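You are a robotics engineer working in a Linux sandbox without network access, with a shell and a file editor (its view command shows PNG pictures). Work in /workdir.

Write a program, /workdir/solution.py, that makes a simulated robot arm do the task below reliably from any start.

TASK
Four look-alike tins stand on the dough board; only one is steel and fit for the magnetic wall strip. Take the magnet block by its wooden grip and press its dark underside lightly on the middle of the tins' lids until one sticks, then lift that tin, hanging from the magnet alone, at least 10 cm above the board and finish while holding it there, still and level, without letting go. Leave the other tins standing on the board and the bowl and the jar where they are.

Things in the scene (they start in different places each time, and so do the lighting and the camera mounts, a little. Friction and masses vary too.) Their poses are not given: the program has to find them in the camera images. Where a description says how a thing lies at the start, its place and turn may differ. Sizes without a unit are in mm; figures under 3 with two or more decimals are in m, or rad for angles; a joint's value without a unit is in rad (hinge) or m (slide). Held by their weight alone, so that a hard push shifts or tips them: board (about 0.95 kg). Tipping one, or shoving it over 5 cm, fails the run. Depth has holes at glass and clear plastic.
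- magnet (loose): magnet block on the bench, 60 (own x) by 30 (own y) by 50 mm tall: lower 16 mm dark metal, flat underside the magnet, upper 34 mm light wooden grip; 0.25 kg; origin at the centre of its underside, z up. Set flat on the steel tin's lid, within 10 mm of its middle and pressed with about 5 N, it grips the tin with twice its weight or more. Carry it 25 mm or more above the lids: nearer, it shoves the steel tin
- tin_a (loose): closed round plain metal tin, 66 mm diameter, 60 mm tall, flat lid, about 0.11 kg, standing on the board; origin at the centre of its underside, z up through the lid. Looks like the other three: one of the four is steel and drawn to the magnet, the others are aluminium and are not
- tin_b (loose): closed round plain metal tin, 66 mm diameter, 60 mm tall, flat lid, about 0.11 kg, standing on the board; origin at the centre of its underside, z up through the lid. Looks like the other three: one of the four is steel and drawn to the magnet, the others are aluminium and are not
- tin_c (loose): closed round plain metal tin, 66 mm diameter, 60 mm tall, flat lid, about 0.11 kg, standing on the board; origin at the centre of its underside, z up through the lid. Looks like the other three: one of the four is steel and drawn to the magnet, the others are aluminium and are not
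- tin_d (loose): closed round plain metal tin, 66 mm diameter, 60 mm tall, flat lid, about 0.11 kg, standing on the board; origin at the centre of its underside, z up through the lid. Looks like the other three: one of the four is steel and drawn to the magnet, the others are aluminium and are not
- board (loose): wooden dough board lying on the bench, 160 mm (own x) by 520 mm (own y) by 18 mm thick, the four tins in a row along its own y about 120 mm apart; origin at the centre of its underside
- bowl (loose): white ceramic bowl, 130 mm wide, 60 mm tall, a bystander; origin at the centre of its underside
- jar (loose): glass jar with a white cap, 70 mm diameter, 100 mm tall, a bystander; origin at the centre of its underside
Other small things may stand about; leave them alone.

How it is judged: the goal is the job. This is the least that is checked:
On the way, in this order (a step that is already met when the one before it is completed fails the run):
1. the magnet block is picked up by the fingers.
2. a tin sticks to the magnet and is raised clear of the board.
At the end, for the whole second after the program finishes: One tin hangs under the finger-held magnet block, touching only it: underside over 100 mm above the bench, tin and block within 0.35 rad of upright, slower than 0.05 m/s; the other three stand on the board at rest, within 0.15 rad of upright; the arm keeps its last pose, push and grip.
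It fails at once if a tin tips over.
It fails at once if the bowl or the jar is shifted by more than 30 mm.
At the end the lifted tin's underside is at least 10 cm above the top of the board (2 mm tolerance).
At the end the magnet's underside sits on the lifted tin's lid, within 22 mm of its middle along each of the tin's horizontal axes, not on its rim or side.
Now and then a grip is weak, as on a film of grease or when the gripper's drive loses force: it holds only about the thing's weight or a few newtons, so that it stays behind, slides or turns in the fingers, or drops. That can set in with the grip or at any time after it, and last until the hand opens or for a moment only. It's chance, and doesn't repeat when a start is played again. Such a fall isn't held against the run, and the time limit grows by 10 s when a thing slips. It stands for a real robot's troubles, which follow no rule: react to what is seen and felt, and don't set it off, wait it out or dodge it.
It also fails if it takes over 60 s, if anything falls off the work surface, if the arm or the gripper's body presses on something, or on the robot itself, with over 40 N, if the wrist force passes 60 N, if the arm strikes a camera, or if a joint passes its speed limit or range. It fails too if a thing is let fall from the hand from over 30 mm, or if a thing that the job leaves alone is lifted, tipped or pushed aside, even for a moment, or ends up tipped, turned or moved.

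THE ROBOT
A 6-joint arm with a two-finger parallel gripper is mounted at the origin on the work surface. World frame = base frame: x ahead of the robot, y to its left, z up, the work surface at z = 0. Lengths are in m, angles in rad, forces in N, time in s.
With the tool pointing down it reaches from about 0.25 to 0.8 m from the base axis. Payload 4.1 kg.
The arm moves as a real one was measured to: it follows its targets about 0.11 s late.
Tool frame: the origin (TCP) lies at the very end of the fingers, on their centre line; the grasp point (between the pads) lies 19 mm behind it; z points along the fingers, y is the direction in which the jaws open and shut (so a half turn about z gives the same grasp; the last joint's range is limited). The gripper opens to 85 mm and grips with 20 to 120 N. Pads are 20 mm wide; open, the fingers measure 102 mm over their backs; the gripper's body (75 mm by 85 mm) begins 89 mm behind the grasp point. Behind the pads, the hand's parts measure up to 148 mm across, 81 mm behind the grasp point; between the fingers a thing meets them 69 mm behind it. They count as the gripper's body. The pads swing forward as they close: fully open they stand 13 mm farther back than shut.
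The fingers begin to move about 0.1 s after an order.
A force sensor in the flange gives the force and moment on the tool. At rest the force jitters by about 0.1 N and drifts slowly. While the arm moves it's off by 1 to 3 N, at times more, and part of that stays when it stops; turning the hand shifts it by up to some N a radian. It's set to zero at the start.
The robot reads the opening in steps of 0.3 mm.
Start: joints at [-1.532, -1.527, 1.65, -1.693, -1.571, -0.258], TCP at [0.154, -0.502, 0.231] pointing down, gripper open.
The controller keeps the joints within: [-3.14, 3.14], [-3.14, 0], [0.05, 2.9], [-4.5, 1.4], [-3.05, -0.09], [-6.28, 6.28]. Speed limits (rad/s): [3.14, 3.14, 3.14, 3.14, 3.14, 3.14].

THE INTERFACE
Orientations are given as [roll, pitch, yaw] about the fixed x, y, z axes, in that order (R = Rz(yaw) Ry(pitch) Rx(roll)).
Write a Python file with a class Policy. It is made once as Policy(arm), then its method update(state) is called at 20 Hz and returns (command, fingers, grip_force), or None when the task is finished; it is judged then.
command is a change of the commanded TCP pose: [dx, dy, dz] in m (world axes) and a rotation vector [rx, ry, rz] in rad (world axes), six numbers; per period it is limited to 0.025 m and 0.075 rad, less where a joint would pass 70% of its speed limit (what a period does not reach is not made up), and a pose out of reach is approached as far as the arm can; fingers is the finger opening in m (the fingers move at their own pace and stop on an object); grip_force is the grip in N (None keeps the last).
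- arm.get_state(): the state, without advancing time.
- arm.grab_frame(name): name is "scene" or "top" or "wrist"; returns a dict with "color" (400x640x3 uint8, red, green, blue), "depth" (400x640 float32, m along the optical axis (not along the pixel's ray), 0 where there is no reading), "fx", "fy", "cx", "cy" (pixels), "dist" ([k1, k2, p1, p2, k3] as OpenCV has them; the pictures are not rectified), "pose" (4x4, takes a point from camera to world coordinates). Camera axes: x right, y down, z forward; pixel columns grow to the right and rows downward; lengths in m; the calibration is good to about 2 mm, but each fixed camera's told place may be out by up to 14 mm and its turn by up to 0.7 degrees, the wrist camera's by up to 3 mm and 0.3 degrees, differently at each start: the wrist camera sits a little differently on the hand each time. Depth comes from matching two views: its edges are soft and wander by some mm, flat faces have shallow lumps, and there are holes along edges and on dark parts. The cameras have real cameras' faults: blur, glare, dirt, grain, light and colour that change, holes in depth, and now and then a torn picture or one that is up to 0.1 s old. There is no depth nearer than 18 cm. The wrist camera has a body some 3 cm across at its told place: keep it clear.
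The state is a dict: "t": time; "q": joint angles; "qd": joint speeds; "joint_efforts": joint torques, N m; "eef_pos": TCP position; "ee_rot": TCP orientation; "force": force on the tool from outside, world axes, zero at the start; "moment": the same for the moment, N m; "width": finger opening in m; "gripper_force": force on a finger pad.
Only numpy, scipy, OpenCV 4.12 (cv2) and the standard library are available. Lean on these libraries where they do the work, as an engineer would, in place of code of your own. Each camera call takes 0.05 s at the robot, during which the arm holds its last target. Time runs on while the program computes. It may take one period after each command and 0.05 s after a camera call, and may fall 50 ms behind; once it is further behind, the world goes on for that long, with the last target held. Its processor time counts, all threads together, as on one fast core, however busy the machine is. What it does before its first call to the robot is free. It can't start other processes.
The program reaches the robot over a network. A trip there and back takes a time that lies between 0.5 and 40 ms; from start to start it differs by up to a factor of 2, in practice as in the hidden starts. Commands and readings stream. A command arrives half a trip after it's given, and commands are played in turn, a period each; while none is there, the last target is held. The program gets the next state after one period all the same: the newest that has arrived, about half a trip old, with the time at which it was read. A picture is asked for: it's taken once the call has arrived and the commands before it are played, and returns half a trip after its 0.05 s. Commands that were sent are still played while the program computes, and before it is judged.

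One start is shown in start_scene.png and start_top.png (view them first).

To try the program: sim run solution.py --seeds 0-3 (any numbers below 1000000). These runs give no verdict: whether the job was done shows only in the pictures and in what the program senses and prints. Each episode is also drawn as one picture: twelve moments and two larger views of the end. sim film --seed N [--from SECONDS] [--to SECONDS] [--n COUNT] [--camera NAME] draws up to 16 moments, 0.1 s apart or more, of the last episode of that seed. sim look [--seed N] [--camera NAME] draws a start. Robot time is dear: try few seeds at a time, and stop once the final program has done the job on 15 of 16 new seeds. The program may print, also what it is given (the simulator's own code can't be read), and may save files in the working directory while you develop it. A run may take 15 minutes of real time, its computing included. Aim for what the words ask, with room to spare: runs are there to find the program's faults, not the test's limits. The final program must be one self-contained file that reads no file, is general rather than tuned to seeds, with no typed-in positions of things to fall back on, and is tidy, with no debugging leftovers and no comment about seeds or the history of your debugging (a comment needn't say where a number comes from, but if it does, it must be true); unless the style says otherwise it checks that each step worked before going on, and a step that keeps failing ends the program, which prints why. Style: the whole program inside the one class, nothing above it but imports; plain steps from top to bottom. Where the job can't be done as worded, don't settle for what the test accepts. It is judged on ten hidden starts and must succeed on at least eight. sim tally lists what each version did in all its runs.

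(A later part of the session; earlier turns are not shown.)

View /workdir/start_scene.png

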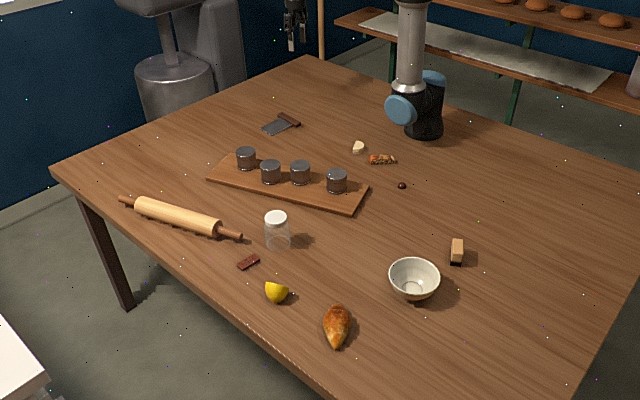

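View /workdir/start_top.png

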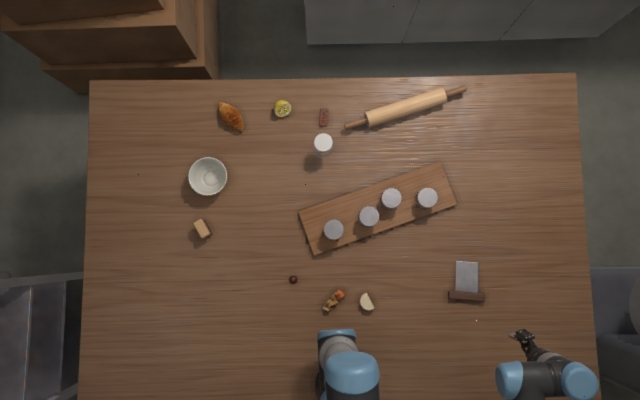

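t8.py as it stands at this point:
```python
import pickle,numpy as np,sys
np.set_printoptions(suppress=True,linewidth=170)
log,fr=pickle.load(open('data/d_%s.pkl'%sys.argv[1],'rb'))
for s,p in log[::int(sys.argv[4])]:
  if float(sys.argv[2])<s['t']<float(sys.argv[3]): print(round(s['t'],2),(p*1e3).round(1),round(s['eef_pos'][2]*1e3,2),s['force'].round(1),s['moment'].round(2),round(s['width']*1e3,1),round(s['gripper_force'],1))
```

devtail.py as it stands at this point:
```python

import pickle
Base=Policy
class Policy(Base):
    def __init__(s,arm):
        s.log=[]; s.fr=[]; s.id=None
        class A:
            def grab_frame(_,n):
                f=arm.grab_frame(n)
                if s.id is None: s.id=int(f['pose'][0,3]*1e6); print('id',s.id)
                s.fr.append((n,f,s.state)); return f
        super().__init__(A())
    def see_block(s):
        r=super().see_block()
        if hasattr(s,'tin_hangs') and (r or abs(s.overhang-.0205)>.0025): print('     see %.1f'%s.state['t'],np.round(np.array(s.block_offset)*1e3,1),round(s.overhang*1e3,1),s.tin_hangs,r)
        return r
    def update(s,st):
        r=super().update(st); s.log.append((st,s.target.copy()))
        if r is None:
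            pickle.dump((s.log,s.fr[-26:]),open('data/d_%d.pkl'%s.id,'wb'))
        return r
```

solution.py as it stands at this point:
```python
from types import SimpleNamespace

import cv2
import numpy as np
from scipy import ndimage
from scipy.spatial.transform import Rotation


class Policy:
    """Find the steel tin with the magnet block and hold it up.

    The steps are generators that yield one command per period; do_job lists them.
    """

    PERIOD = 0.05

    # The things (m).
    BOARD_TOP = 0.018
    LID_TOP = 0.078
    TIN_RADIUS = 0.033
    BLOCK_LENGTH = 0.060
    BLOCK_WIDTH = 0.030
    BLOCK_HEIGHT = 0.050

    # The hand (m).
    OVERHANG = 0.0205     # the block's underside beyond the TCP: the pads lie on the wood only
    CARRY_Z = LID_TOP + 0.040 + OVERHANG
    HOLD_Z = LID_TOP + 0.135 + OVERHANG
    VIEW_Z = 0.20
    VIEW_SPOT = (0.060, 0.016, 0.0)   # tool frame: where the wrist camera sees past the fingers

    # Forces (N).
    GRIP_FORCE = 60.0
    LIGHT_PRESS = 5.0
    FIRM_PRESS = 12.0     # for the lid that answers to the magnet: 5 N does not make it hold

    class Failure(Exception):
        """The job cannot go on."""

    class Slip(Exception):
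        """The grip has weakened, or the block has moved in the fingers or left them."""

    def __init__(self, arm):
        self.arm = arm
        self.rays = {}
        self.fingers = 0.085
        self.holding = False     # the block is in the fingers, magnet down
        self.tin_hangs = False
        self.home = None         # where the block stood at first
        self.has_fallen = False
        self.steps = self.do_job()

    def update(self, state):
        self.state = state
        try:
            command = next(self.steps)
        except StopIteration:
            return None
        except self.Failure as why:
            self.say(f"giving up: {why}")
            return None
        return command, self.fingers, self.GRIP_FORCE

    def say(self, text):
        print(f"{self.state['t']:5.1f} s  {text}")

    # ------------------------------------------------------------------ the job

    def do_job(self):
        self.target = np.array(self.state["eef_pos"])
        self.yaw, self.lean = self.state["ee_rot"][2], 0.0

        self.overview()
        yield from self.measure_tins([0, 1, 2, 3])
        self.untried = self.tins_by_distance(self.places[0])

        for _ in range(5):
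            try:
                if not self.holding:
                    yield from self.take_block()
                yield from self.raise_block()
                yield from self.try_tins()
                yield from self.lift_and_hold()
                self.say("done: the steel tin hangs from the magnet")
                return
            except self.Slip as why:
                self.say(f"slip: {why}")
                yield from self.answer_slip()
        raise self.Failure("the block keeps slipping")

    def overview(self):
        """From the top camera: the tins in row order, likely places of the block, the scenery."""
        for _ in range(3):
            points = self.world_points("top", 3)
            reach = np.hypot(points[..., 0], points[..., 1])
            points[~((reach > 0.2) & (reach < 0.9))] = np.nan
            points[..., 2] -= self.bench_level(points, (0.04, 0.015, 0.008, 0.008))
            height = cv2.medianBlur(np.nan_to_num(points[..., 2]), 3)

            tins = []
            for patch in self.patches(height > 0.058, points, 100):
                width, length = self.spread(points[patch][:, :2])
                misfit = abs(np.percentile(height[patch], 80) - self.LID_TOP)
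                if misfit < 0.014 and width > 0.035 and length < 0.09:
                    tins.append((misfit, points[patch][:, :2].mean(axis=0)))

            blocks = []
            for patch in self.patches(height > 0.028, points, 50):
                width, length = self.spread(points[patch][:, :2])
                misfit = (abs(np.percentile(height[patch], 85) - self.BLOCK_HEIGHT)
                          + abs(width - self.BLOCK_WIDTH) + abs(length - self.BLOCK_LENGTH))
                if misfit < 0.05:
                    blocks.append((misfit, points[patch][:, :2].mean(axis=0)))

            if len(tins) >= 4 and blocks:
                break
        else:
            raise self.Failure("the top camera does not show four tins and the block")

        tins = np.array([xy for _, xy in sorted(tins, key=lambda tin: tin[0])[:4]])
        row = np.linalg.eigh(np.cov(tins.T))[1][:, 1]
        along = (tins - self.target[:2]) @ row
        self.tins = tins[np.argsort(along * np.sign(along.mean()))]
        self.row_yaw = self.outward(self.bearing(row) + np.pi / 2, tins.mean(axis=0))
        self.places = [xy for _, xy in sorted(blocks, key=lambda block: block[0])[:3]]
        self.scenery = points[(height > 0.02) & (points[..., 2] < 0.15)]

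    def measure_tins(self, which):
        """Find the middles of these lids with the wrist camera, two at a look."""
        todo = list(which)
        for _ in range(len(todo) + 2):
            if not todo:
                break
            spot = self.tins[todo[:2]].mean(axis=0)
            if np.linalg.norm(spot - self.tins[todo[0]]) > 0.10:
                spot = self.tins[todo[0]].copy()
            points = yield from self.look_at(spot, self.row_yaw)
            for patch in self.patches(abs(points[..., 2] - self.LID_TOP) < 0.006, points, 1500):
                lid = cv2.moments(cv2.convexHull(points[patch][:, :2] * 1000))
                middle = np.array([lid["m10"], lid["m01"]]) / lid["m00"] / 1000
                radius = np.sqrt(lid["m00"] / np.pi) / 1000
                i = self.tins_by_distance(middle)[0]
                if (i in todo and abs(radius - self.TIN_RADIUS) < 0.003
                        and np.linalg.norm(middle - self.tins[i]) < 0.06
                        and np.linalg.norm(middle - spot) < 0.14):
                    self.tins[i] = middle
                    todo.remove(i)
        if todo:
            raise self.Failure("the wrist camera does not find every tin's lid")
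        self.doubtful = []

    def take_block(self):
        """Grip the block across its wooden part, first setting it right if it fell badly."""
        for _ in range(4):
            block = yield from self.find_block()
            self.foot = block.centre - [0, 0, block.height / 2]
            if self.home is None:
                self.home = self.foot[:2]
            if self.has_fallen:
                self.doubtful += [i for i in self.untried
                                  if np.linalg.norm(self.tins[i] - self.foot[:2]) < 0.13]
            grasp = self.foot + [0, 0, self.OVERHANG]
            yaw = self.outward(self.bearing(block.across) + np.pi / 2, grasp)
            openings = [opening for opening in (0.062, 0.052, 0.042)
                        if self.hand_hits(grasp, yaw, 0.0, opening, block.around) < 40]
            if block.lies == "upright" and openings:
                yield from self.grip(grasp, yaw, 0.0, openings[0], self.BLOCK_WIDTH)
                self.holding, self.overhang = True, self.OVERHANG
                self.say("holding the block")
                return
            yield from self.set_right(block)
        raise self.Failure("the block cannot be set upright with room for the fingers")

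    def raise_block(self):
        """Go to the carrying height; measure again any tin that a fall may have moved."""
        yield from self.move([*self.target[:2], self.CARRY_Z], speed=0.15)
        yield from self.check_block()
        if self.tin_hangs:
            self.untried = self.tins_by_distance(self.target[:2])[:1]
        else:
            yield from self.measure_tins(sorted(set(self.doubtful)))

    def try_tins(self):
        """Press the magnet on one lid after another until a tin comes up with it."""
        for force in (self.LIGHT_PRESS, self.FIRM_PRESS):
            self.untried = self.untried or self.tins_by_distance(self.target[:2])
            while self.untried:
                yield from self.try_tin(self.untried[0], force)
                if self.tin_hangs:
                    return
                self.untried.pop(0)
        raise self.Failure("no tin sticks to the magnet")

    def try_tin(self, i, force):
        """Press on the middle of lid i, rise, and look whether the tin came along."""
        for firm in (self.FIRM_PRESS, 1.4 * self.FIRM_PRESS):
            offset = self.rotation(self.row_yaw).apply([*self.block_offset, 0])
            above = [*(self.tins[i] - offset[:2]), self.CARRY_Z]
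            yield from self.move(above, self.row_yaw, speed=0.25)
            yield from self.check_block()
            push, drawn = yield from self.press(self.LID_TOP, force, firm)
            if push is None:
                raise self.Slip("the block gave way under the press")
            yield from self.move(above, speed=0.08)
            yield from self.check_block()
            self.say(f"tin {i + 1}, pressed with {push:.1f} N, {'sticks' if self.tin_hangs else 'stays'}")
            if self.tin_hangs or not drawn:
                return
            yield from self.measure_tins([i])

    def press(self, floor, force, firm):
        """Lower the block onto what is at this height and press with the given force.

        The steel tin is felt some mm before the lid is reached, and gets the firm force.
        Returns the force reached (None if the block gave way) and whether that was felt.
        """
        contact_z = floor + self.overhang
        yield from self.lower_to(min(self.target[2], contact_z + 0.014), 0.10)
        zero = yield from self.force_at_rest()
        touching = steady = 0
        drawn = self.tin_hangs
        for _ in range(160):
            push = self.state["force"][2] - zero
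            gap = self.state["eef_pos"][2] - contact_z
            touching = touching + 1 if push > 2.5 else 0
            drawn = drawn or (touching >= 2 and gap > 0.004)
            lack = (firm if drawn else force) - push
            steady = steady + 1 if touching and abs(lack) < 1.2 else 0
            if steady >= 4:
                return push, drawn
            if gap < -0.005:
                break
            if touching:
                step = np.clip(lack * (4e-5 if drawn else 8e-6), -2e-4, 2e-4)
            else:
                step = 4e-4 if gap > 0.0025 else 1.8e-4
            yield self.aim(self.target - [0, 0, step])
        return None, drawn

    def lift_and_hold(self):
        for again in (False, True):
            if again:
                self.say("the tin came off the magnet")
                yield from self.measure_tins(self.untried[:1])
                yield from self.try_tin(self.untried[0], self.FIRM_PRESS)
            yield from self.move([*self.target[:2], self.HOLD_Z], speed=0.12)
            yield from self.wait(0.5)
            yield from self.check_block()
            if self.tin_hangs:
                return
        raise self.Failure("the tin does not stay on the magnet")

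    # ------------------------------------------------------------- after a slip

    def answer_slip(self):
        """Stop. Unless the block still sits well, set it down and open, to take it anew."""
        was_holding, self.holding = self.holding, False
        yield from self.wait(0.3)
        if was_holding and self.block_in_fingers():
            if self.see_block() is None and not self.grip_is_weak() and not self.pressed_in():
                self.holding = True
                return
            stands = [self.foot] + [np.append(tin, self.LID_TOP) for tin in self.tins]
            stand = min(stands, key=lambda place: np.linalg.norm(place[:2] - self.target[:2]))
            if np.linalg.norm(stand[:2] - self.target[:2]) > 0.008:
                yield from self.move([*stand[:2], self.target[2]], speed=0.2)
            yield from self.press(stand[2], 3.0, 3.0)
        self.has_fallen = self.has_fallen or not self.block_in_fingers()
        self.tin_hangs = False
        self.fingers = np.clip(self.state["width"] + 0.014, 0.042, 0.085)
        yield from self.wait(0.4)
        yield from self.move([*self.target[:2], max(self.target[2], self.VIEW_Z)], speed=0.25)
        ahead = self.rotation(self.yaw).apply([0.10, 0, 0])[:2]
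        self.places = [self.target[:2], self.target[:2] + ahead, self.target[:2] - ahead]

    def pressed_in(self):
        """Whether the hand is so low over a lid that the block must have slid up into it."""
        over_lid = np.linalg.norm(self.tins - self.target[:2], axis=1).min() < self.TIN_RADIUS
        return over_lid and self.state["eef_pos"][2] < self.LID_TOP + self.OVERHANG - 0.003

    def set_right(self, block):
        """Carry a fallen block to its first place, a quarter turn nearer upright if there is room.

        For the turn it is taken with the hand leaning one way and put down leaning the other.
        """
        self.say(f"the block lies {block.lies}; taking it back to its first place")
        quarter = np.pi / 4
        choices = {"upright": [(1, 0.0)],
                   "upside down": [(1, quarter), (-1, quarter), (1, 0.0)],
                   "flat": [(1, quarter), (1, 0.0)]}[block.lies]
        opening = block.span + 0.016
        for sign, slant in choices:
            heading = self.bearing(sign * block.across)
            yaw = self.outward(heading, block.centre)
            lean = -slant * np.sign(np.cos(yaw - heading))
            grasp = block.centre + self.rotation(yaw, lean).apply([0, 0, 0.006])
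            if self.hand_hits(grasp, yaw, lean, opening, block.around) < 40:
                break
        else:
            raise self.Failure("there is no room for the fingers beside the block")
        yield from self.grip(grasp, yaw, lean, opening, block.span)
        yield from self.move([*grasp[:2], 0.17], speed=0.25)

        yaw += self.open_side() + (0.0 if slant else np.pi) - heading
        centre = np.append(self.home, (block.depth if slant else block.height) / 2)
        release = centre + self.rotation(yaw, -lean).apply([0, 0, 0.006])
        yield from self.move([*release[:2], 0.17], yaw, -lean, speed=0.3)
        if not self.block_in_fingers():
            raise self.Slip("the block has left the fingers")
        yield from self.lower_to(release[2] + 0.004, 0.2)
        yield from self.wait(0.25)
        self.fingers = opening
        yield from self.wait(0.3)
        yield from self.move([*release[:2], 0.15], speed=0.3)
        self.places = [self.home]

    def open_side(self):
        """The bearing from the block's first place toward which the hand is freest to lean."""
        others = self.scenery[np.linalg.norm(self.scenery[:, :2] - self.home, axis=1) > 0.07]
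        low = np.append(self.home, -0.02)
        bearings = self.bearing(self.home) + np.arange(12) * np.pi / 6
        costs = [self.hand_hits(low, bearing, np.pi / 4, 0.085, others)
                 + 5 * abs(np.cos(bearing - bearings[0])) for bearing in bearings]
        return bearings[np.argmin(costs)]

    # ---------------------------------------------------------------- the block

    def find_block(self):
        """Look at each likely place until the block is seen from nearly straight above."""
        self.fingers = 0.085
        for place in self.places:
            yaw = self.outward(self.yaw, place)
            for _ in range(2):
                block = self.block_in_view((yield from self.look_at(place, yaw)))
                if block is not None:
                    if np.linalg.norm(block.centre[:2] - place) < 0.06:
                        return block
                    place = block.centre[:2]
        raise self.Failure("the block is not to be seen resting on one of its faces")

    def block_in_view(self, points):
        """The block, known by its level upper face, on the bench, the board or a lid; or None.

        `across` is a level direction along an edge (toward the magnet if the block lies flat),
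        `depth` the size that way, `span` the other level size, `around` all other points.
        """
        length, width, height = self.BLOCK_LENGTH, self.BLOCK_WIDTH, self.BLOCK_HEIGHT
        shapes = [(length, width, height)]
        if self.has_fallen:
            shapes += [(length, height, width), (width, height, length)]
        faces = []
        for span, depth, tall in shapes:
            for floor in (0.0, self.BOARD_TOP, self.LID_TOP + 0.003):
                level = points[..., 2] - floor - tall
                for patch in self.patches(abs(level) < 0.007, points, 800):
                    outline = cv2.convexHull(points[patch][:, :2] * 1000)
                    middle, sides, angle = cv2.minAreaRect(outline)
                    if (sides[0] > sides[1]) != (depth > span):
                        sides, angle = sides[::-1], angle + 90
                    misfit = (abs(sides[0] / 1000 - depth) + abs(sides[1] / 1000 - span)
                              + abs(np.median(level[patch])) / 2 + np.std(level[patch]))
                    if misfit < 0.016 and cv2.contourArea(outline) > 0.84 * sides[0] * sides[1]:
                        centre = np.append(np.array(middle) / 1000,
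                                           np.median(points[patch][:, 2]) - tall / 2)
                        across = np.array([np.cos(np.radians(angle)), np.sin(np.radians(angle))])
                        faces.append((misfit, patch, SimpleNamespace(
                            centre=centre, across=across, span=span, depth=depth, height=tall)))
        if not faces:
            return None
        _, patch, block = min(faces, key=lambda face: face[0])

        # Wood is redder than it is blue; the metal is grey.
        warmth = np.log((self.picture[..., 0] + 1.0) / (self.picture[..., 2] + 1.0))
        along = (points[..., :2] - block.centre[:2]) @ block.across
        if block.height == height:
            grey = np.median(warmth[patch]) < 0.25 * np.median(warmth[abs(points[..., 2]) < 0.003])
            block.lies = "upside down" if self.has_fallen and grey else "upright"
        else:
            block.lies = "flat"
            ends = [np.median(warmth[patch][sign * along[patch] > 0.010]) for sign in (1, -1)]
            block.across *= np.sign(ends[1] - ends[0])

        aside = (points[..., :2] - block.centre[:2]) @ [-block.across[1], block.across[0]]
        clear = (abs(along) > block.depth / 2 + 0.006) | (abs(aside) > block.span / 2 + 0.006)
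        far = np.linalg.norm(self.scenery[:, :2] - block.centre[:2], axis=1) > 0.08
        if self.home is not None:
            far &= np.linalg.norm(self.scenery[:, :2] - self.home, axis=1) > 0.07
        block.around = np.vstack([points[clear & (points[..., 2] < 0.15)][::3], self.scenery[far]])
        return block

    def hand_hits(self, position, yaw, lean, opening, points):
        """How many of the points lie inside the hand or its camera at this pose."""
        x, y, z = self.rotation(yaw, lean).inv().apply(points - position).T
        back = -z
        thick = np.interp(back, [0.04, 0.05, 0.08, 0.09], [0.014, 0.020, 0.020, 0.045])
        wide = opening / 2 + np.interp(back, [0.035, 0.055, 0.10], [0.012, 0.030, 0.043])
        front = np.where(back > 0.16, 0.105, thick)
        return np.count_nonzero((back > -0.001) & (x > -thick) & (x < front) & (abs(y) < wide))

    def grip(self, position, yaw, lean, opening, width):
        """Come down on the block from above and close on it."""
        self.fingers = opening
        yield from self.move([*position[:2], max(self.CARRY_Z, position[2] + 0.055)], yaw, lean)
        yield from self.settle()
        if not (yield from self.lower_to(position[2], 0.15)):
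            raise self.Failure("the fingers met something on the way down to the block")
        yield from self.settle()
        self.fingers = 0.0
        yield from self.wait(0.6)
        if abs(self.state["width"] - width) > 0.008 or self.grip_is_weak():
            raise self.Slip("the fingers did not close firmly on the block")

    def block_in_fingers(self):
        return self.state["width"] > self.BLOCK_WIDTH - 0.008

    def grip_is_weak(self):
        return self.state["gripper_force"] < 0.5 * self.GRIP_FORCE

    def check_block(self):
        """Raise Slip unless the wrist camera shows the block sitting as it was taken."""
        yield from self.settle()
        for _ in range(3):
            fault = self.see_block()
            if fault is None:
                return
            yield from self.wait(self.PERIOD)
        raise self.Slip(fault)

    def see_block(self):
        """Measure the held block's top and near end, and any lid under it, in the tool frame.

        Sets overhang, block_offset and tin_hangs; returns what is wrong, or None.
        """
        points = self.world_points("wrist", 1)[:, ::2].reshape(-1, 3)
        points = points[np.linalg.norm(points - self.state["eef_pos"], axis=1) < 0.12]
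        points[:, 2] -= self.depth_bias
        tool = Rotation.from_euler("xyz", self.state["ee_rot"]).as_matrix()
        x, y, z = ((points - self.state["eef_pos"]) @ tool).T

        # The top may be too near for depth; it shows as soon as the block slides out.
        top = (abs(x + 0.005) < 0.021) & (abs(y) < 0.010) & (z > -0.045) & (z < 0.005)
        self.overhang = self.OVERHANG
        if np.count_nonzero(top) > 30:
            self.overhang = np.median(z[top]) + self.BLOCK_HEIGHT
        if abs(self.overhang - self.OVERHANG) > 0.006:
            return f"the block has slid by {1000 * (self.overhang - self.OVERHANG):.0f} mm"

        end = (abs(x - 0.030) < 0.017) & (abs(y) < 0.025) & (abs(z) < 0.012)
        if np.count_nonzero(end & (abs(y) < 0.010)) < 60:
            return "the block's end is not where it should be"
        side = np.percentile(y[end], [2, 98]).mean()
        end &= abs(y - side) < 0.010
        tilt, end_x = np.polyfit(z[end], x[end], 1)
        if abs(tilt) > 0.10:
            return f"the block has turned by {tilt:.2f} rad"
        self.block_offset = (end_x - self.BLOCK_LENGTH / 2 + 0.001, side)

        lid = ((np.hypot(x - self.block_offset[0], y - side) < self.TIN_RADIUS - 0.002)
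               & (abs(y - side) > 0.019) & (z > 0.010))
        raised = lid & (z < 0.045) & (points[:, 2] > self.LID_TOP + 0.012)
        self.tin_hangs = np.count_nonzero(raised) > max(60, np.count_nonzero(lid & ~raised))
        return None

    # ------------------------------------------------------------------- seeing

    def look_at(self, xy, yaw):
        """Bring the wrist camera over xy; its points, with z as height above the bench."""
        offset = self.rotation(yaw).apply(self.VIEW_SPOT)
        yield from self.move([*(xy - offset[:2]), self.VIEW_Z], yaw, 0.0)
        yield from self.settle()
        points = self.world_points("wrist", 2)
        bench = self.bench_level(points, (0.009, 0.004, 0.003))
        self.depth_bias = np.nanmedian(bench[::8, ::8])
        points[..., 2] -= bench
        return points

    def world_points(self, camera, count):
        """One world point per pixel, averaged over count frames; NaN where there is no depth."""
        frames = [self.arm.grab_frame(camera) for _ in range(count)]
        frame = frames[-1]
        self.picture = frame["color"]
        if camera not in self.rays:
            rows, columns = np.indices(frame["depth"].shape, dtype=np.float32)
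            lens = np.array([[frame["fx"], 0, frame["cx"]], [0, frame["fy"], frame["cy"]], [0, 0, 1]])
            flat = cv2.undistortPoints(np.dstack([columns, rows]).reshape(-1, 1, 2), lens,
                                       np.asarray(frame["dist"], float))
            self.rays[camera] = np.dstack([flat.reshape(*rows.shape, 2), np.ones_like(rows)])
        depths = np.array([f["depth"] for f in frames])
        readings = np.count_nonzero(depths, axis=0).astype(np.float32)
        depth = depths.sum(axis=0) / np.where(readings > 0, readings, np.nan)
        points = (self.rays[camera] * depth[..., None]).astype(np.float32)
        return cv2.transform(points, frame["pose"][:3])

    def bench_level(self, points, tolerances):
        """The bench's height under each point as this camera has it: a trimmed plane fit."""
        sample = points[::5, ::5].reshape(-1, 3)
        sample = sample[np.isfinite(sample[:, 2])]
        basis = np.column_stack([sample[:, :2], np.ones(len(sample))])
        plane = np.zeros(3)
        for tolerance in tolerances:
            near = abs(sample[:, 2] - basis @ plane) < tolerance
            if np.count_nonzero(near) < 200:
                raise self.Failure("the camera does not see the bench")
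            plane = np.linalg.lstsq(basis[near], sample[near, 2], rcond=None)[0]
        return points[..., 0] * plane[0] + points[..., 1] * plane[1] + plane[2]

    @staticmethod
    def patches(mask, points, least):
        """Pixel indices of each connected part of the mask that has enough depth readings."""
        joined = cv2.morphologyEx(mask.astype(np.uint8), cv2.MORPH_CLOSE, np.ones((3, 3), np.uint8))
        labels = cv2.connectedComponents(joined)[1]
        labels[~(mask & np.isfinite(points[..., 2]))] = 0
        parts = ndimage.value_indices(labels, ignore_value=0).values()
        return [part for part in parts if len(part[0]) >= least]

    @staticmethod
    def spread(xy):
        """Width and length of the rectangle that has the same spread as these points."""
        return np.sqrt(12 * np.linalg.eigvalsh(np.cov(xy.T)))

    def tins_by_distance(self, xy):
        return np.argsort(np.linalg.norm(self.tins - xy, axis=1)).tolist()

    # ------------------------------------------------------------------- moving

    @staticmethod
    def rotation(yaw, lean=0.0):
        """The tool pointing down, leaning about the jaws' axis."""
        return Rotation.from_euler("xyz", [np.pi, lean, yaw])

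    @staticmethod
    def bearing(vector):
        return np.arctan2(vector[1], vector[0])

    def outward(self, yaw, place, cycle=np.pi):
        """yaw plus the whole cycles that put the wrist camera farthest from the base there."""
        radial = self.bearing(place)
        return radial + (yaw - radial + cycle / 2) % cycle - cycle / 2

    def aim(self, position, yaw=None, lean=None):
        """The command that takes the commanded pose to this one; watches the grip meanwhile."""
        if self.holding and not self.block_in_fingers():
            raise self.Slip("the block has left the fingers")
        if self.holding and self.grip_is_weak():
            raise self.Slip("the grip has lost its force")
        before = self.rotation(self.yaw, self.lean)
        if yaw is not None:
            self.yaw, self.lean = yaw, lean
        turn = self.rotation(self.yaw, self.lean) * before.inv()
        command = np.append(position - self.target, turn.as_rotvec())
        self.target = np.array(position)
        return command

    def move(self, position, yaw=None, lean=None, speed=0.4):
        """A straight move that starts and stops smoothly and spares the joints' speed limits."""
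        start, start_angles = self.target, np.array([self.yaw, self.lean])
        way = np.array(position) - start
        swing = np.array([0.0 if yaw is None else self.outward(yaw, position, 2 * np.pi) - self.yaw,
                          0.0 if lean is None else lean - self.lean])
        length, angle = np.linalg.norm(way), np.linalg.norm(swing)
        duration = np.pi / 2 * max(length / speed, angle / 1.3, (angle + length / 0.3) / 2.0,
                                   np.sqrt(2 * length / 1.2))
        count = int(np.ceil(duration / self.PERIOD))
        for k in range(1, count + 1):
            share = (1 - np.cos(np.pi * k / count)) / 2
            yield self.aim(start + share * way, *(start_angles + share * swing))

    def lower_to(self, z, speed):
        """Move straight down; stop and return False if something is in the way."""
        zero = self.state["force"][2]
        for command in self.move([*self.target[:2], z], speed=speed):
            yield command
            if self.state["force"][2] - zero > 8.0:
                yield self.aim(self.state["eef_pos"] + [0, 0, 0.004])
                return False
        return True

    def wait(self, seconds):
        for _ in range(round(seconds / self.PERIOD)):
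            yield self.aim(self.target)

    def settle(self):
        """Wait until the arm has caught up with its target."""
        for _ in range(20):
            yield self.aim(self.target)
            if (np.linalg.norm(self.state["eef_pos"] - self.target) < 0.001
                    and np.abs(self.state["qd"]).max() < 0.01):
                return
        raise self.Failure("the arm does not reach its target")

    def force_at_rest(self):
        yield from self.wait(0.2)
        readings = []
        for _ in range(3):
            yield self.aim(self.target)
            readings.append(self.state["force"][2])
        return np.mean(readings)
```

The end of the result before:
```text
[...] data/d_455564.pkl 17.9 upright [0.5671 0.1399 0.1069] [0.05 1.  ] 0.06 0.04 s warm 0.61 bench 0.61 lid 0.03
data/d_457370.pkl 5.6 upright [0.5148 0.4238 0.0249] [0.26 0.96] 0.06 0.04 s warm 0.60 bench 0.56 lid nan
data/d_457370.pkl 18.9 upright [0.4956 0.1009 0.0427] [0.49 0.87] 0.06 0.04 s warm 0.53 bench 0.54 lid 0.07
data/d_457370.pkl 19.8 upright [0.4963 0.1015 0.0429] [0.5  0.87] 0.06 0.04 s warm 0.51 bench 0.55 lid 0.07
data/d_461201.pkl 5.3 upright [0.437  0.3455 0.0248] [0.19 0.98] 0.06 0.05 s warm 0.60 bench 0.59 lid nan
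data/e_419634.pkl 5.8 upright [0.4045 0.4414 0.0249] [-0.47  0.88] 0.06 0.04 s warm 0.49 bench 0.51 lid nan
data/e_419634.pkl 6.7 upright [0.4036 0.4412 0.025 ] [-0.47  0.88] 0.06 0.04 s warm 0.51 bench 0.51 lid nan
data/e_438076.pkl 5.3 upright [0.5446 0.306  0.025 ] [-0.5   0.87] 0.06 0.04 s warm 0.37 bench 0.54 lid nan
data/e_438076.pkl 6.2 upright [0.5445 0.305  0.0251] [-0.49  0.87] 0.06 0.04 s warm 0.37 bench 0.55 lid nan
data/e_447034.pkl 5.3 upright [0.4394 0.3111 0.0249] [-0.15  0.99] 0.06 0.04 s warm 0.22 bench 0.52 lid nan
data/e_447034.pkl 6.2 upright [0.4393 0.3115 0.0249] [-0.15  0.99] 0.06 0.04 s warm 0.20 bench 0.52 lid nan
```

```bash
cd /workdir; python3 - <<'E'
s=open('solution.py').read()
def r(a,b):
    global s
    assert s.count(a)==1,a
    s=s.replace(a,b)
r("""            grey = np.median(warmth[patch]) < 0.25 * np.median(warmth[abs(points[..., 2]) < 0.003])
""","""            bench = np.median(warmth[abs(points[..., 2]) < 0.003])
            overexposed = np.median(self.picture[patch][:, 0]) > 245
            grey = np.median(warmth[patch]) < bench / 2 and not overexposed
""")
open('solution.py','w').write(s)
E
sed -i "s/if hasattr(s,'tin_hangs') and/if hasattr(s,'block_offset') and/" devtail.py
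cat solution.py devtail.py droptail.py > drop.py; sim run drop.py --seeds 6-10
```

```text
seed 6: stopped at 60.00 s: out of time (60.0 s)
  peaks (forces smoothed over 0.04 s; joint_speed as a share of its limit): {'wrist_N': 19.64, 'joint_speed': 0.52}
  printed:
    id 457370
      8.6 s  holding the block
     16.3 s  tin 4, pressed with 5.8 N, stays
      DROP 16.73 [0.503 0.114 0.138]
     16.9 s  slip: the grip has lost its force
         see 17.2 [1.  1.5] 20.5 False the block's end is not where it should be
     23.7 s  the block lies flat; taking it back to its first place
     37.5 s  the block lies flat; taking it back to its first place
     57.0 s  holding the block
seed 7: ran (65.82 s)
  peaks (forces smoothed over 0.04 s; joint_speed as a share of its limit): {'wrist_N': 15.62, 'joint_speed': 0.47}
  printed:
    id 414419
      8.7 s  holding the block
      DROP 9.28 [0.507 0.36  0.06 ]
      9.4 s  slip: the grip has lost its force
     14.7 s  the block lies flat; taking it back to its first place
     29.7 s  the block lies flat; taking it back to its first place
     49.3 s  holding the block
     51.9 s  slip: the grip has lost its force
         see 52.2 [ 1.6 -0.8] 27.7 False the block has slid by 7 mm
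     58.6 s  holding the block
     62.6 s  tin 4, pressed with 12.5 N, sticks
     64.5 s  done: the steel tin hangs from the magnet
seed 8: ran (31.25 s)
  peaks (forces smoothed over 0.04 s; joint_speed as a share of its limit): {'wrist_N': 54.28, 'joint_speed': 0.23}
  printed:
    id 455564
      8.6 s  holding the block
     15.2 s  tin 4, pressed with 11.7 N, sticks
      DROP 15.88 [0.569 0.145 0.176]
     16.0 s  slip: the grip has lost its force
         see 16.3 [ 1.  -0.3] 20.5 True the block's end is not where it should be
     23.1 s  holding the block
     28.0 s  tin 4, pressed with 11.4 N, sticks
     29.9 s  done: the steel tin hangs from the magnet
seed 9: ran (51.28 s)
  peaks (forces smoothed over 0.04 s; joint_speed as a share of its limit): {'wrist_N': 10.77, 'joint_speed': 0.49}
  printed:
    id 439218
      9.7 s  holding the block
      DROP 11.28 [0.409 0.461 0.138]
     11.4 s  slip: the grip has lost its force
     14.4 s  the block lies flat; taking it back to its first place
     35.1 s  holding the block
     43.7 s  tin 4, pressed with 5.7 N, stays
     48.1 s  tin 3, pressed with 11.5 N, sticks
     49.9 s  done: the steel tin hangs from the magnet
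seed 10: ran (45.15 s)
  peaks (forces smoothed over 0.04 s; joint_speed as a share of its limit): {'wrist_N': 12.24, 'joint_speed': 0.54}
  printed:
    id 461201
      8.4 s  holding the block
      DROP 9.53 [0.437 0.346 0.126]
      9.7 s  slip: the grip has lost its force
     18.7 s  the block lies flat; taking it back to its first place
     35.0 s  holding the block
     42.0 s  tin 4, pressed with 11.7 N, sticks
     43.8 s  done: the steel tin hangs from the magnet
seed 6 drawn, picture: /workdir/pics/film_35_6.png
seed 7 drawn, picture: /workdir/pics/film_35_7.png
seed 8 drawn, picture: /workdir/pics/film_35_8.png
seed 9 drawn, picture: /workdir/pics/film_35_9.png
seed 10 drawn, picture: /workdir/pics/film_35_10.png
5 run
```

```bash
cd /workdir; python3 t8.py 455564 15.8 18.5 2; python3 - <<'E'
import pickle,numpy as np
np.set_printoptions(suppress=True,linewidth=170)
for id,a,b in((439218,11,40),(414419,9,50)):
  log,fr=pickle.load(open('data/d_%s.pkl'%id,'rb')); print(id)
  for s,p in log[::10]:
    if a<s['t']<b: print(round(s['t'],1),(p*1e3).round(),s['ee_rot'][1:].round(2),s['q'][3:].round(2),round(s['width']*1e3))
E
sim film --seed 7 --from 9 --to 48 --n 16
```

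```bash
cd /workdir; sim film --seed 6 --from 16.5 --to 57 --n 16 --camera wrist
```

```text
15.83 [568.8 144.8 189. ] 170.52 [ 6.1  0.2 -4.2] [-0.01 -0.01 -0.08] 27.2 59.4
15.93 [568.8 144.8 200.7] 182.08 [ 6.3  0.8 -4.9] [-0.03 -0.01 -0.07] 27.2 59.4
16.03 [568.8 144.8 206.2] 193.91 [ 5.4  0.3 -0.6] [-0.02  0.   -0.07] 32.4 0.0
16.13 [568.8 144.8 206.2] 203.69 [5.6 0.5 0.2] [-0.02 -0.02 -0.06] 32.9 0.0
16.23 [568.8 144.8 206.2] 205.95 [ 5.6  0.1 -0.2] [-0.02 -0.01 -0.07] 32.9 0.0
16.33 [568.8 144.8 206. ] 206.2 [ 5.8  0.5 -0.3] [-0.01 -0.   -0.06] 27.0 0.0
16.48 [568.8 144.8 203.9] 206.11 [ 5.7  0.6 -0.3] [-0.02 -0.01 -0.06] 4.6 0.0
16.58 [568.8 144.8 199.9] 205.0 [5.8 0.7 0. ] [-0.01 -0.01 -0.07] 0.0 0.0
16.68 [568.8 144.8 194.2] 202.0 [6.2 0.1 0.5] [ 0.01  0.01 -0.05] 0.0 0.0
16.78 [568.8 144.8 186.9] 197.28 [5.5 1.3 0.8] [-0.01  0.   -0.07] 0.0 0.0
16.88 [568.8 144.8 178.4] 190.85 [6.6 1.4 0.3] [-0.01  0.01 -0.07] 0.0 0.0
16.98 [568.8 144.8 169.1] 183.04 [5.5 0.7 0.8] [-0.01 -0.01 -0.07] 0.0 0.0
17.08 [568.8 144.8 159.4] 174.19 [6.2 1.3 0.6] [-0.02  0.01 -0.08] 0.0 0.0
17.18 [568.8 144.8 149.6] 164.69 [5.2 1.1 0.7] [-0.01  0.   -0.06] 0.0 0.0
17.28 [568.8 144.8 140.3] 154.97 [6.2 0.8 0.1] [-0.02  0.   -0.08] 0.0 0.0
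17.38 [568.8 144.8 131.8] 145.43 [6.1 1.1 0. ] [-0.01 -0.   -0.09] 0.0 0.0
17.48 [568.8 144.8 124.5] 136.5 [5.9 0.5 0.3] [ 0.   -0.   -0.07] 0.0 0.0
17.58 [569.9 145.1 134.3] 130.33 [-3.8  4.6 52.3] [ 1.25  2.89 -0.09] -0.0 26.2
17.68 [569.9 145.1 134.3] 130.82 [6.7 2.9 3. ] [ 0.54 -0.34 -0.07] -0.0 2.0
17.78 [569.9 145.1 134.3] 133.48 [ 5.3  0.7 -0.3] [-0.02 -0.03 -0.05] 0.0 0.0
17.88 [569.9 145.1 134.3] 134.24 [ 6.2  0.1 -0.2] [-0.02 -0.   -0.07] 0.0 0.0
17.98 [569.9 145.1 133.9] 134.33 [ 6.4  0.2 -0.3] [-0.01 -0.01 -0.08] 0.0 0.0
18.08 [569.9 145.1 133.1] 134.19 [ 6.7  0.2 -0.5] [-0.01 -0.02 -0.06] 0.0 0.0
18.18 [569.9 145.1 132.3] 133.54 [ 6.3  0.7 -0.2] [-0.01 -0.02 -0.08] 0.0 0.0
18.28 [569.9 145.1 131.5] 132.77 [ 6.6  0.7 -0.5] [-0.02 -0.02 -0.07] 0.0 0.0
18.38 [569.9 145.1 130.7] 131.96 [ 6.7  0.7 -0.5] [-0.02 -0.01 -0.09] 0.0 0.0
18.48 [569.9 145.1 129.9] 131.16 [6.5 0.2 0.1] [-0.   -0.   -0.07] 0.0 0.0
439218
11.5 [410. 455. 138.] [0.   1.01] [-1.89 -1.57 -0.39] 33
12.0 [410. 455. 138.] [0. 1.] [-1.89 -1.57 -0.39] 33
12.5 [410. 455. 195.] [0. 1.] [-1.8  -1.57 -0.39] 42
13.0 [372. 420. 200.] [0. 1.] [-1.75 -1.57 -0.39] 78
13.6 [367. 408. 200.] [0. 1.] [-1.77 -1.57 -0.4 ] 85
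14.1 [392. 349. 200.] [0. 1.] [-1.77 -1.57 -0.52] 85
14.8 [394. 351. 197.] [0.01 0.98] [-1.76 -1.58 -0.51] 76
15.2 [404. 362. 182.] [0.16 0.68] [-1.6  -1.6  -0.19] 76
15.8 [419. 377. 161.] [0.42 0.14] [-1.33 -1.45  0.26] 76
16.2 [431. 389. 143.] [ 0.67 -0.38] [-1.26 -1.18  0.55] 76
16.8 [434. 393. 138.] [ 0.78 -0.62] [-1.3  -1.03  0.66] 76
17.2 [434. 393. 113.] [ 0.79 -0.62] [-1.33 -1.02  0.66] 76
17.8 [434. 393.  43.] [ 0.79 -0.62] [-1.47 -1.02  0.66] 76
18.2 [434. 393.  11.] [ 0.79 -0.62] [-1.58 -1.02  0.66] 76
18.8 [434. 393.  11.] [ 0.79 -0.62] [-1.58 -1.02  0.66] 57
19.2 [434. 393.  41.] [ 0.79 -0.63] [-1.57 -1.02  0.66] 57
19.8 [434. 393. 149.] [ 0.79 -0.62] [-1.35 -1.02  0.66] 57
20.2 [434. 394. 170.] [ 0.78 -0.62] [-1.23 -1.02  0.66] 57
20.8 [432. 398. 170.] [ 0.71 -0.47] [-1.21 -1.12  0.6 ] 57
21.2 [428. 408. 170.] [ 0.53 -0.13] [-1.23 -1.32  0.46] 57
21.8 [423. 420. 170.] [0.28 0.36] [-1.44 -1.52  0.16] 56
22.2 [418. 433. 170.] [-0.01  0.92] [-1.83 -1.56 -0.35] 56
22.8 [413. 446. 170.] [-0.3   1.48] [-2.08 -1.32 -1.  ] 56
23.2 [409. 456. 170.] [-0.55  1.95] [-1.91 -1.03 -1.63] 56
23.8 [406. 462. 170.] [-0.72  2.28] [-1.57 -0.93 -2.09] 56
24.2 [406. 464. 167.] [-0.78  2.41] [-1.4  -0.92 -2.27] 56
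24.8 [406. 464.  92.] [-0.79  2.42] [-1.51 -0.92 -2.28] 56
25.2 [406. 464.  25.] [-0.79  2.42] [-1.7  -0.92 -2.28] 56
25.8 [406. 464.  25.] [-0.79  2.42] [-1.72 -0.92 -2.28] 62
26.2 [406. 464.  94.] [-0.79  2.41] [-1.65 -0.92 -2.28] 76
26.8 [406. 464. 150.] [-0.78  2.42] [-1.45 -0.92 -2.27] 76
27.2 [404. 467. 153.] [-0.75  2.29] [-1.58 -0.9  -2.13] 85
27.8 [400. 473. 160.] [-0.67  1.95] [-1.98 -0.91 -1.65] 85
28.2 [394. 482. 169.] [-0.54  1.43] [-2.38 -1.13 -0.92] 85
28.8 [388. 491. 178.] [-0.38  0.82] [-2.37 -1.5  -0.16] 85
29.2 [382. 501. 188.] [-0.23  0.21] [-2.07 -1.69  0.53] 85
29.8 [378. 508. 195.] [-0.11 -0.29] [-1.82 -1.66  1.05] 85
30.2 [375. 512. 199.] [-0.03 -0.62] [-1.73 -1.6   1.36] 85
30.8 [375. 513. 200.] [-0.   -0.73] [-1.72 -1.57  1.45] 85
31.4 [380. 504. 190.] [ 0.  -0.6] [-1.73 -1.57  1.32] 62
31.9 [392. 484. 167.] [ 0.   -0.08] [-1.79 -1.57  0.76] 62
32.4 [404. 466. 145.] [0.   0.53] [-1.85 -1.57  0.11] 62
32.9 [407. 461. 138.] [0.   0.84] [-1.88 -1.57 -0.21] 62
33.4 [407. 461. 117.] [-0.    0.84] [-1.9  -1.57 -0.22] 62
33.9 [407. 461.  48.] [0.   0.84] [-2.05 -1.57 -0.22] 62
34.4 [407. 461.  20.] [0.   0.84] [-2.17 -1.57 -0.22] 62
34.9 [407. 461.  20.] [-0.    0.84] [-2.17 -1.57 -0.22] 27
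35.4 [407. 461.  36.] [0.   0.84] [-2.16 -1.57 -0.22] 27
35.9 [407. 461. 105.] [0.   0.84] [-2.02 -1.57 -0.22] 27
36.4 [407. 461. 138.] [0.   0.84] [-1.89 -1.57 -0.22] 27
36.9 [411. 444. 138.] [0.   0.83] [-1.89 -1.57 -0.21] 27
37.4 [431. 367. 138.] [0.   0.71] [-1.91 -1.57 -0.2 ] 27
37.9 [460. 253. 138.] [0.  0.5] [-1.93 -1.57 -0.18] 27
38.4 [489. 139. 138.] [0.   0.27] [-1.94 -1.57 -0.19] 27
38.9 [509.  63. 138.] [0.   0.08] [-1.94 -1.57 -0.19] 27
39.4 [513.  46. 138.] [0.   0.01] [-1.94 -1.57 -0.19] 27
40.0 [513.  46. 112.] [0.   0.01] [-1.99 -1.57 -0.19] 27
414419
9.5 [507. 361.  98.] [-0.   -0.26] [-2.   -1.57  0.66] 33
10.0 [507. 361.  85.] [-0.   -0.26] [-1.99 -1.57  0.66] 0
10.5 [507. 361.  40.] [ 0.   -0.26] [-2.09 -1.57  0.66] 0
11.0 [507. 361.  34.] [ 0.   -0.26] [-2.13 -1.57  0.66] 0
11.5 [507. 361.  31.] [ 0.   -0.26] [-2.13 -1.57  0.66] 0
12.0 [507. 361.  28.] [-0.   -0.26] [-2.14 -1.57  0.66] 0
12.5 [507. 361.  28.] [-0.   -0.26] [-2.14 -1.57  0.66] 0
13.0 [507. 361.  42.] [ 0.   -0.26] [-2.14 -1.57  0.66] 42
13.5 [507. 361. 150.] [ 0.   -0.26] [-1.94 -1.57  0.66] 42
14.0 [503. 363. 200.] [-0.   -0.26] [-1.74 -1.57  0.66] 42
14.5 [453. 391. 200.] [ 0.   -0.25] [-1.74 -1.57  0.73] 85
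15.1 [456. 385. 195.] [ 0.   -0.21] [-1.75 -1.57  0.69] 76
15.6 [465. 360. 175.] [0.  0.2] [-1.79 -1.57  0.24] 76
16.1 [477. 329. 152.] [0.   0.83] [-1.86 -1.57 -0.44] 76
16.6 [483. 313. 139.] [0.   1.29] [-1.91 -1.57 -0.94] 76
17.1 [483. 312. 135.] [0.   1.36] [-1.91 -1.57 -1.02] 76
17.6 [483. 312.  81.] [-0.    1.36] [-2.   -1.57 -1.02] 76
18.1 [483. 312.  19.] [0.   1.36] [-2.18 -1.57 -1.02] 76
18.6 [483. 312.   9.] [0.   1.36] [-2.24 -1.57 -1.02] 76
19.1 [483. 312.   9.] [-0.    1.36] [-2.24 -1.57 -1.02] 56
19.6 [483. 312.  71.] [0.   1.36] [-2.16 -1.57 -1.02] 56
20.1 [483. 312. 166.] [0.   1.36] [-1.89 -1.57 -1.02] 56
20.6 [484. 315. 170.] [0.   1.31] [-1.83 -1.57 -0.97] 56
21.1 [489. 324. 170.] [0.   0.98] [-1.83 -1.57 -0.63] 56
21.6 [495. 336. 170.] [0.  0.4] [-1.82 -1.57 -0.04] 56
22.1 [502. 349. 170.] [ 0.   -0.23] [-1.81 -1.57  0.61] 56
22.6 [506. 358. 170.] [ 0.   -0.73] [-1.81 -1.57  1.13] 56
23.1 [507. 361. 168.] [ 0.   -0.95] [-1.8  -1.57  1.35] 56
23.6 [507. 361.  96.] [ 0.   -0.95] [-1.91 -1.57  1.35] 56
24.1 [507. 361.  19.] [ 0.   -0.95] [-2.12 -1.57  1.35] 56
24.6 [507. 361.  13.] [ 0.   -0.95] [-2.18 -1.57  1.35] 56
25.1 [507. 361.  55.] [ 0.   -0.95] [-2.15 -1.57  1.35] 76
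25.6 [507. 361. 150.] [-0.   -0.95] [-1.89 -1.57  1.35] 76
26.1 [508. 358. 152.] [ 0.   -0.89] [-1.85 -1.57  1.29] 85
26.6 [511. 351. 158.] [ 0.   -0.58] [-1.84 -1.57  0.97] 85
27.1 [515. 341. 167.] [ 0.   -0.08] [-1.82 -1.57  0.45] 85
27.6 [519. 329. 177.] [0.   0.55] [-1.8  -1.57 -0.19] 85
28.1 [523. 318. 187.] [0.   1.18] [-1.78 -1.57 -0.85] 85
28.6 [527. 308. 195.] [0.   1.72] [-1.76 -1.57 -1.41] 85
29.1 [529. 303. 199.] [0.   2.08] [-1.74 -1.57 -1.78] 85
29.6 [529. 302. 200.] [0.   2.19] [-1.74 -1.57 -1.89] 85
30.2 [528. 304. 198.] [-0.02  2.13] [-1.74 -1.56 -1.83] 76
30.7 [526. 310. 191.] [-0.09  1.84] [-1.76 -1.48 -1.58] 76
31.2 [523. 319. 180.] [-0.21  1.36] [-1.93 -1.38 -1.12] 76
31.7 [519. 330. 168.] [-0.36  0.76] [-2.3  -1.4  -0.48] 76
32.2 [515. 340. 156.] [-0.51  0.14] [-2.61 -1.72  0.26] 76
32.7 [512. 348. 146.] [-0.65 -0.41] [-2.52 -2.12  0.94] 76
33.2 [510. 354. 140.] [-0.75 -0.78] [-2.14 -2.31  1.49] 76
33.7 [510. 355. 138.] [-0.78 -0.93] [-1.93 -2.35  1.72] 76
34.2 [510. 355. 113.] [-0.79 -0.94] [-1.95 -2.35  1.73] 76
34.7 [510. 355.  43.] [-0.79 -0.94] [-2.09 -2.35  1.73] 76
35.2 [510. 355.  11.] [-0.79 -0.94] [-2.2  -2.35  1.73] 76
35.7 [510. 355.  11.] [-0.79 -0.94] [-2.21 -2.35  1.73] 57
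36.2 [510. 355.  41.] [-0.78 -0.94] [-2.19 -2.35  1.73] 57
36.7 [510. 355. 149.] [-0.78 -0.94] [-1.97 -2.35  1.73] 57
37.2 [510. 355. 170.] [-0.78 -0.93] [-1.86 -2.35  1.72] 57
37.7 [510. 355. 170.] [-0.71 -0.79] [-2.06 -2.28  1.48] 57
38.2 [510. 356. 170.] [-0.54 -0.45] [-2.3  -2.04  1.  ] 57
38.7 [510. 356. 170.] [-0.3   0.03] [-2.22 -1.7   0.41] 57
39.2 [510. 356. 170.] [-0.02  0.59] [-1.83 -1.57 -0.2 ] 57
39.7 [510. 357. 170.] [0.27 1.16] [-1.5  -1.74 -0.66] 57
40.2 [510. 357. 170.] [0.52 1.65] [-1.46 -2.01 -0.98] 57
40.7 [510. 357. 170.] [0.69 2.01] [-1.64 -2.24 -1.23] 57
41.2 [510. 357. 170.] [0.78 2.18] [-1.81 -2.34 -1.38] 57
41.7 [510. 357. 112.] [0.79 2.19] [-1.9  -2.35 -1.39] 57
42.2 [510. 357.  31.] [0.79 2.19] [-2.1  -2.35 -1.39] 57
42.7 [510. 357.  25.] [0.79 2.19] [-2.15 -2.35 -1.39] 57
43.2 [510. 357.  68.] [0.79 2.19] [-2.12 -2.35 -1.39] 76
43.7 [510. 357. 150.] [0.79 2.19] [-1.89 -2.35 -1.39] 76
44.2 [522. 323. 181.] [0.49 2.19] [-1.9  -2.06 -1.59] 85
44.7 [529. 302. 200.] [0.02 2.19] [-1.75 -1.59 -1.88] 85
45.3 [527. 307. 195.] [0.   2.15] [-1.74 -1.57 -1.85] 62
45.8 [519. 325. 175.] [0.   1.74] [-1.78 -1.57 -1.41] 62
46.3 [510. 347. 152.] [0.   1.12] [-1.84 -1.57 -0.75] 62
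46.8 [505. 359. 139.] [0.   0.67] [-1.88 -1.57 -0.27] 62
47.3 [505. 360. 134.] [-0.   0.6] [-1.88 -1.57 -0.2 ] 62
47.8 [505. 360.  76.] [-0.   0.6] [-1.98 -1.57 -0.2 ] 62
48.3 [505. 360.  22.] [0.  0.6] [-2.13 -1.57 -0.2 ] 62
48.8 [505. 360.  20.] [0.  0.6] [-2.16 -1.57 -0.2 ] 56
49.3 [505. 360.  22.] [-0.   0.6] [-2.16 -1.57 -0.2 ] 27
49.8 [505. 360.  76.] [0.  0.6] [-2.08 -1.57 -0.2 ] 27
picture: /workdir/pics/part_2_7.png
```

```text
picture: /workdir/pics/part_3_6.png
```

View /workdir/pics/part_2_7.png

View /workdir/pics/part_3_6.png

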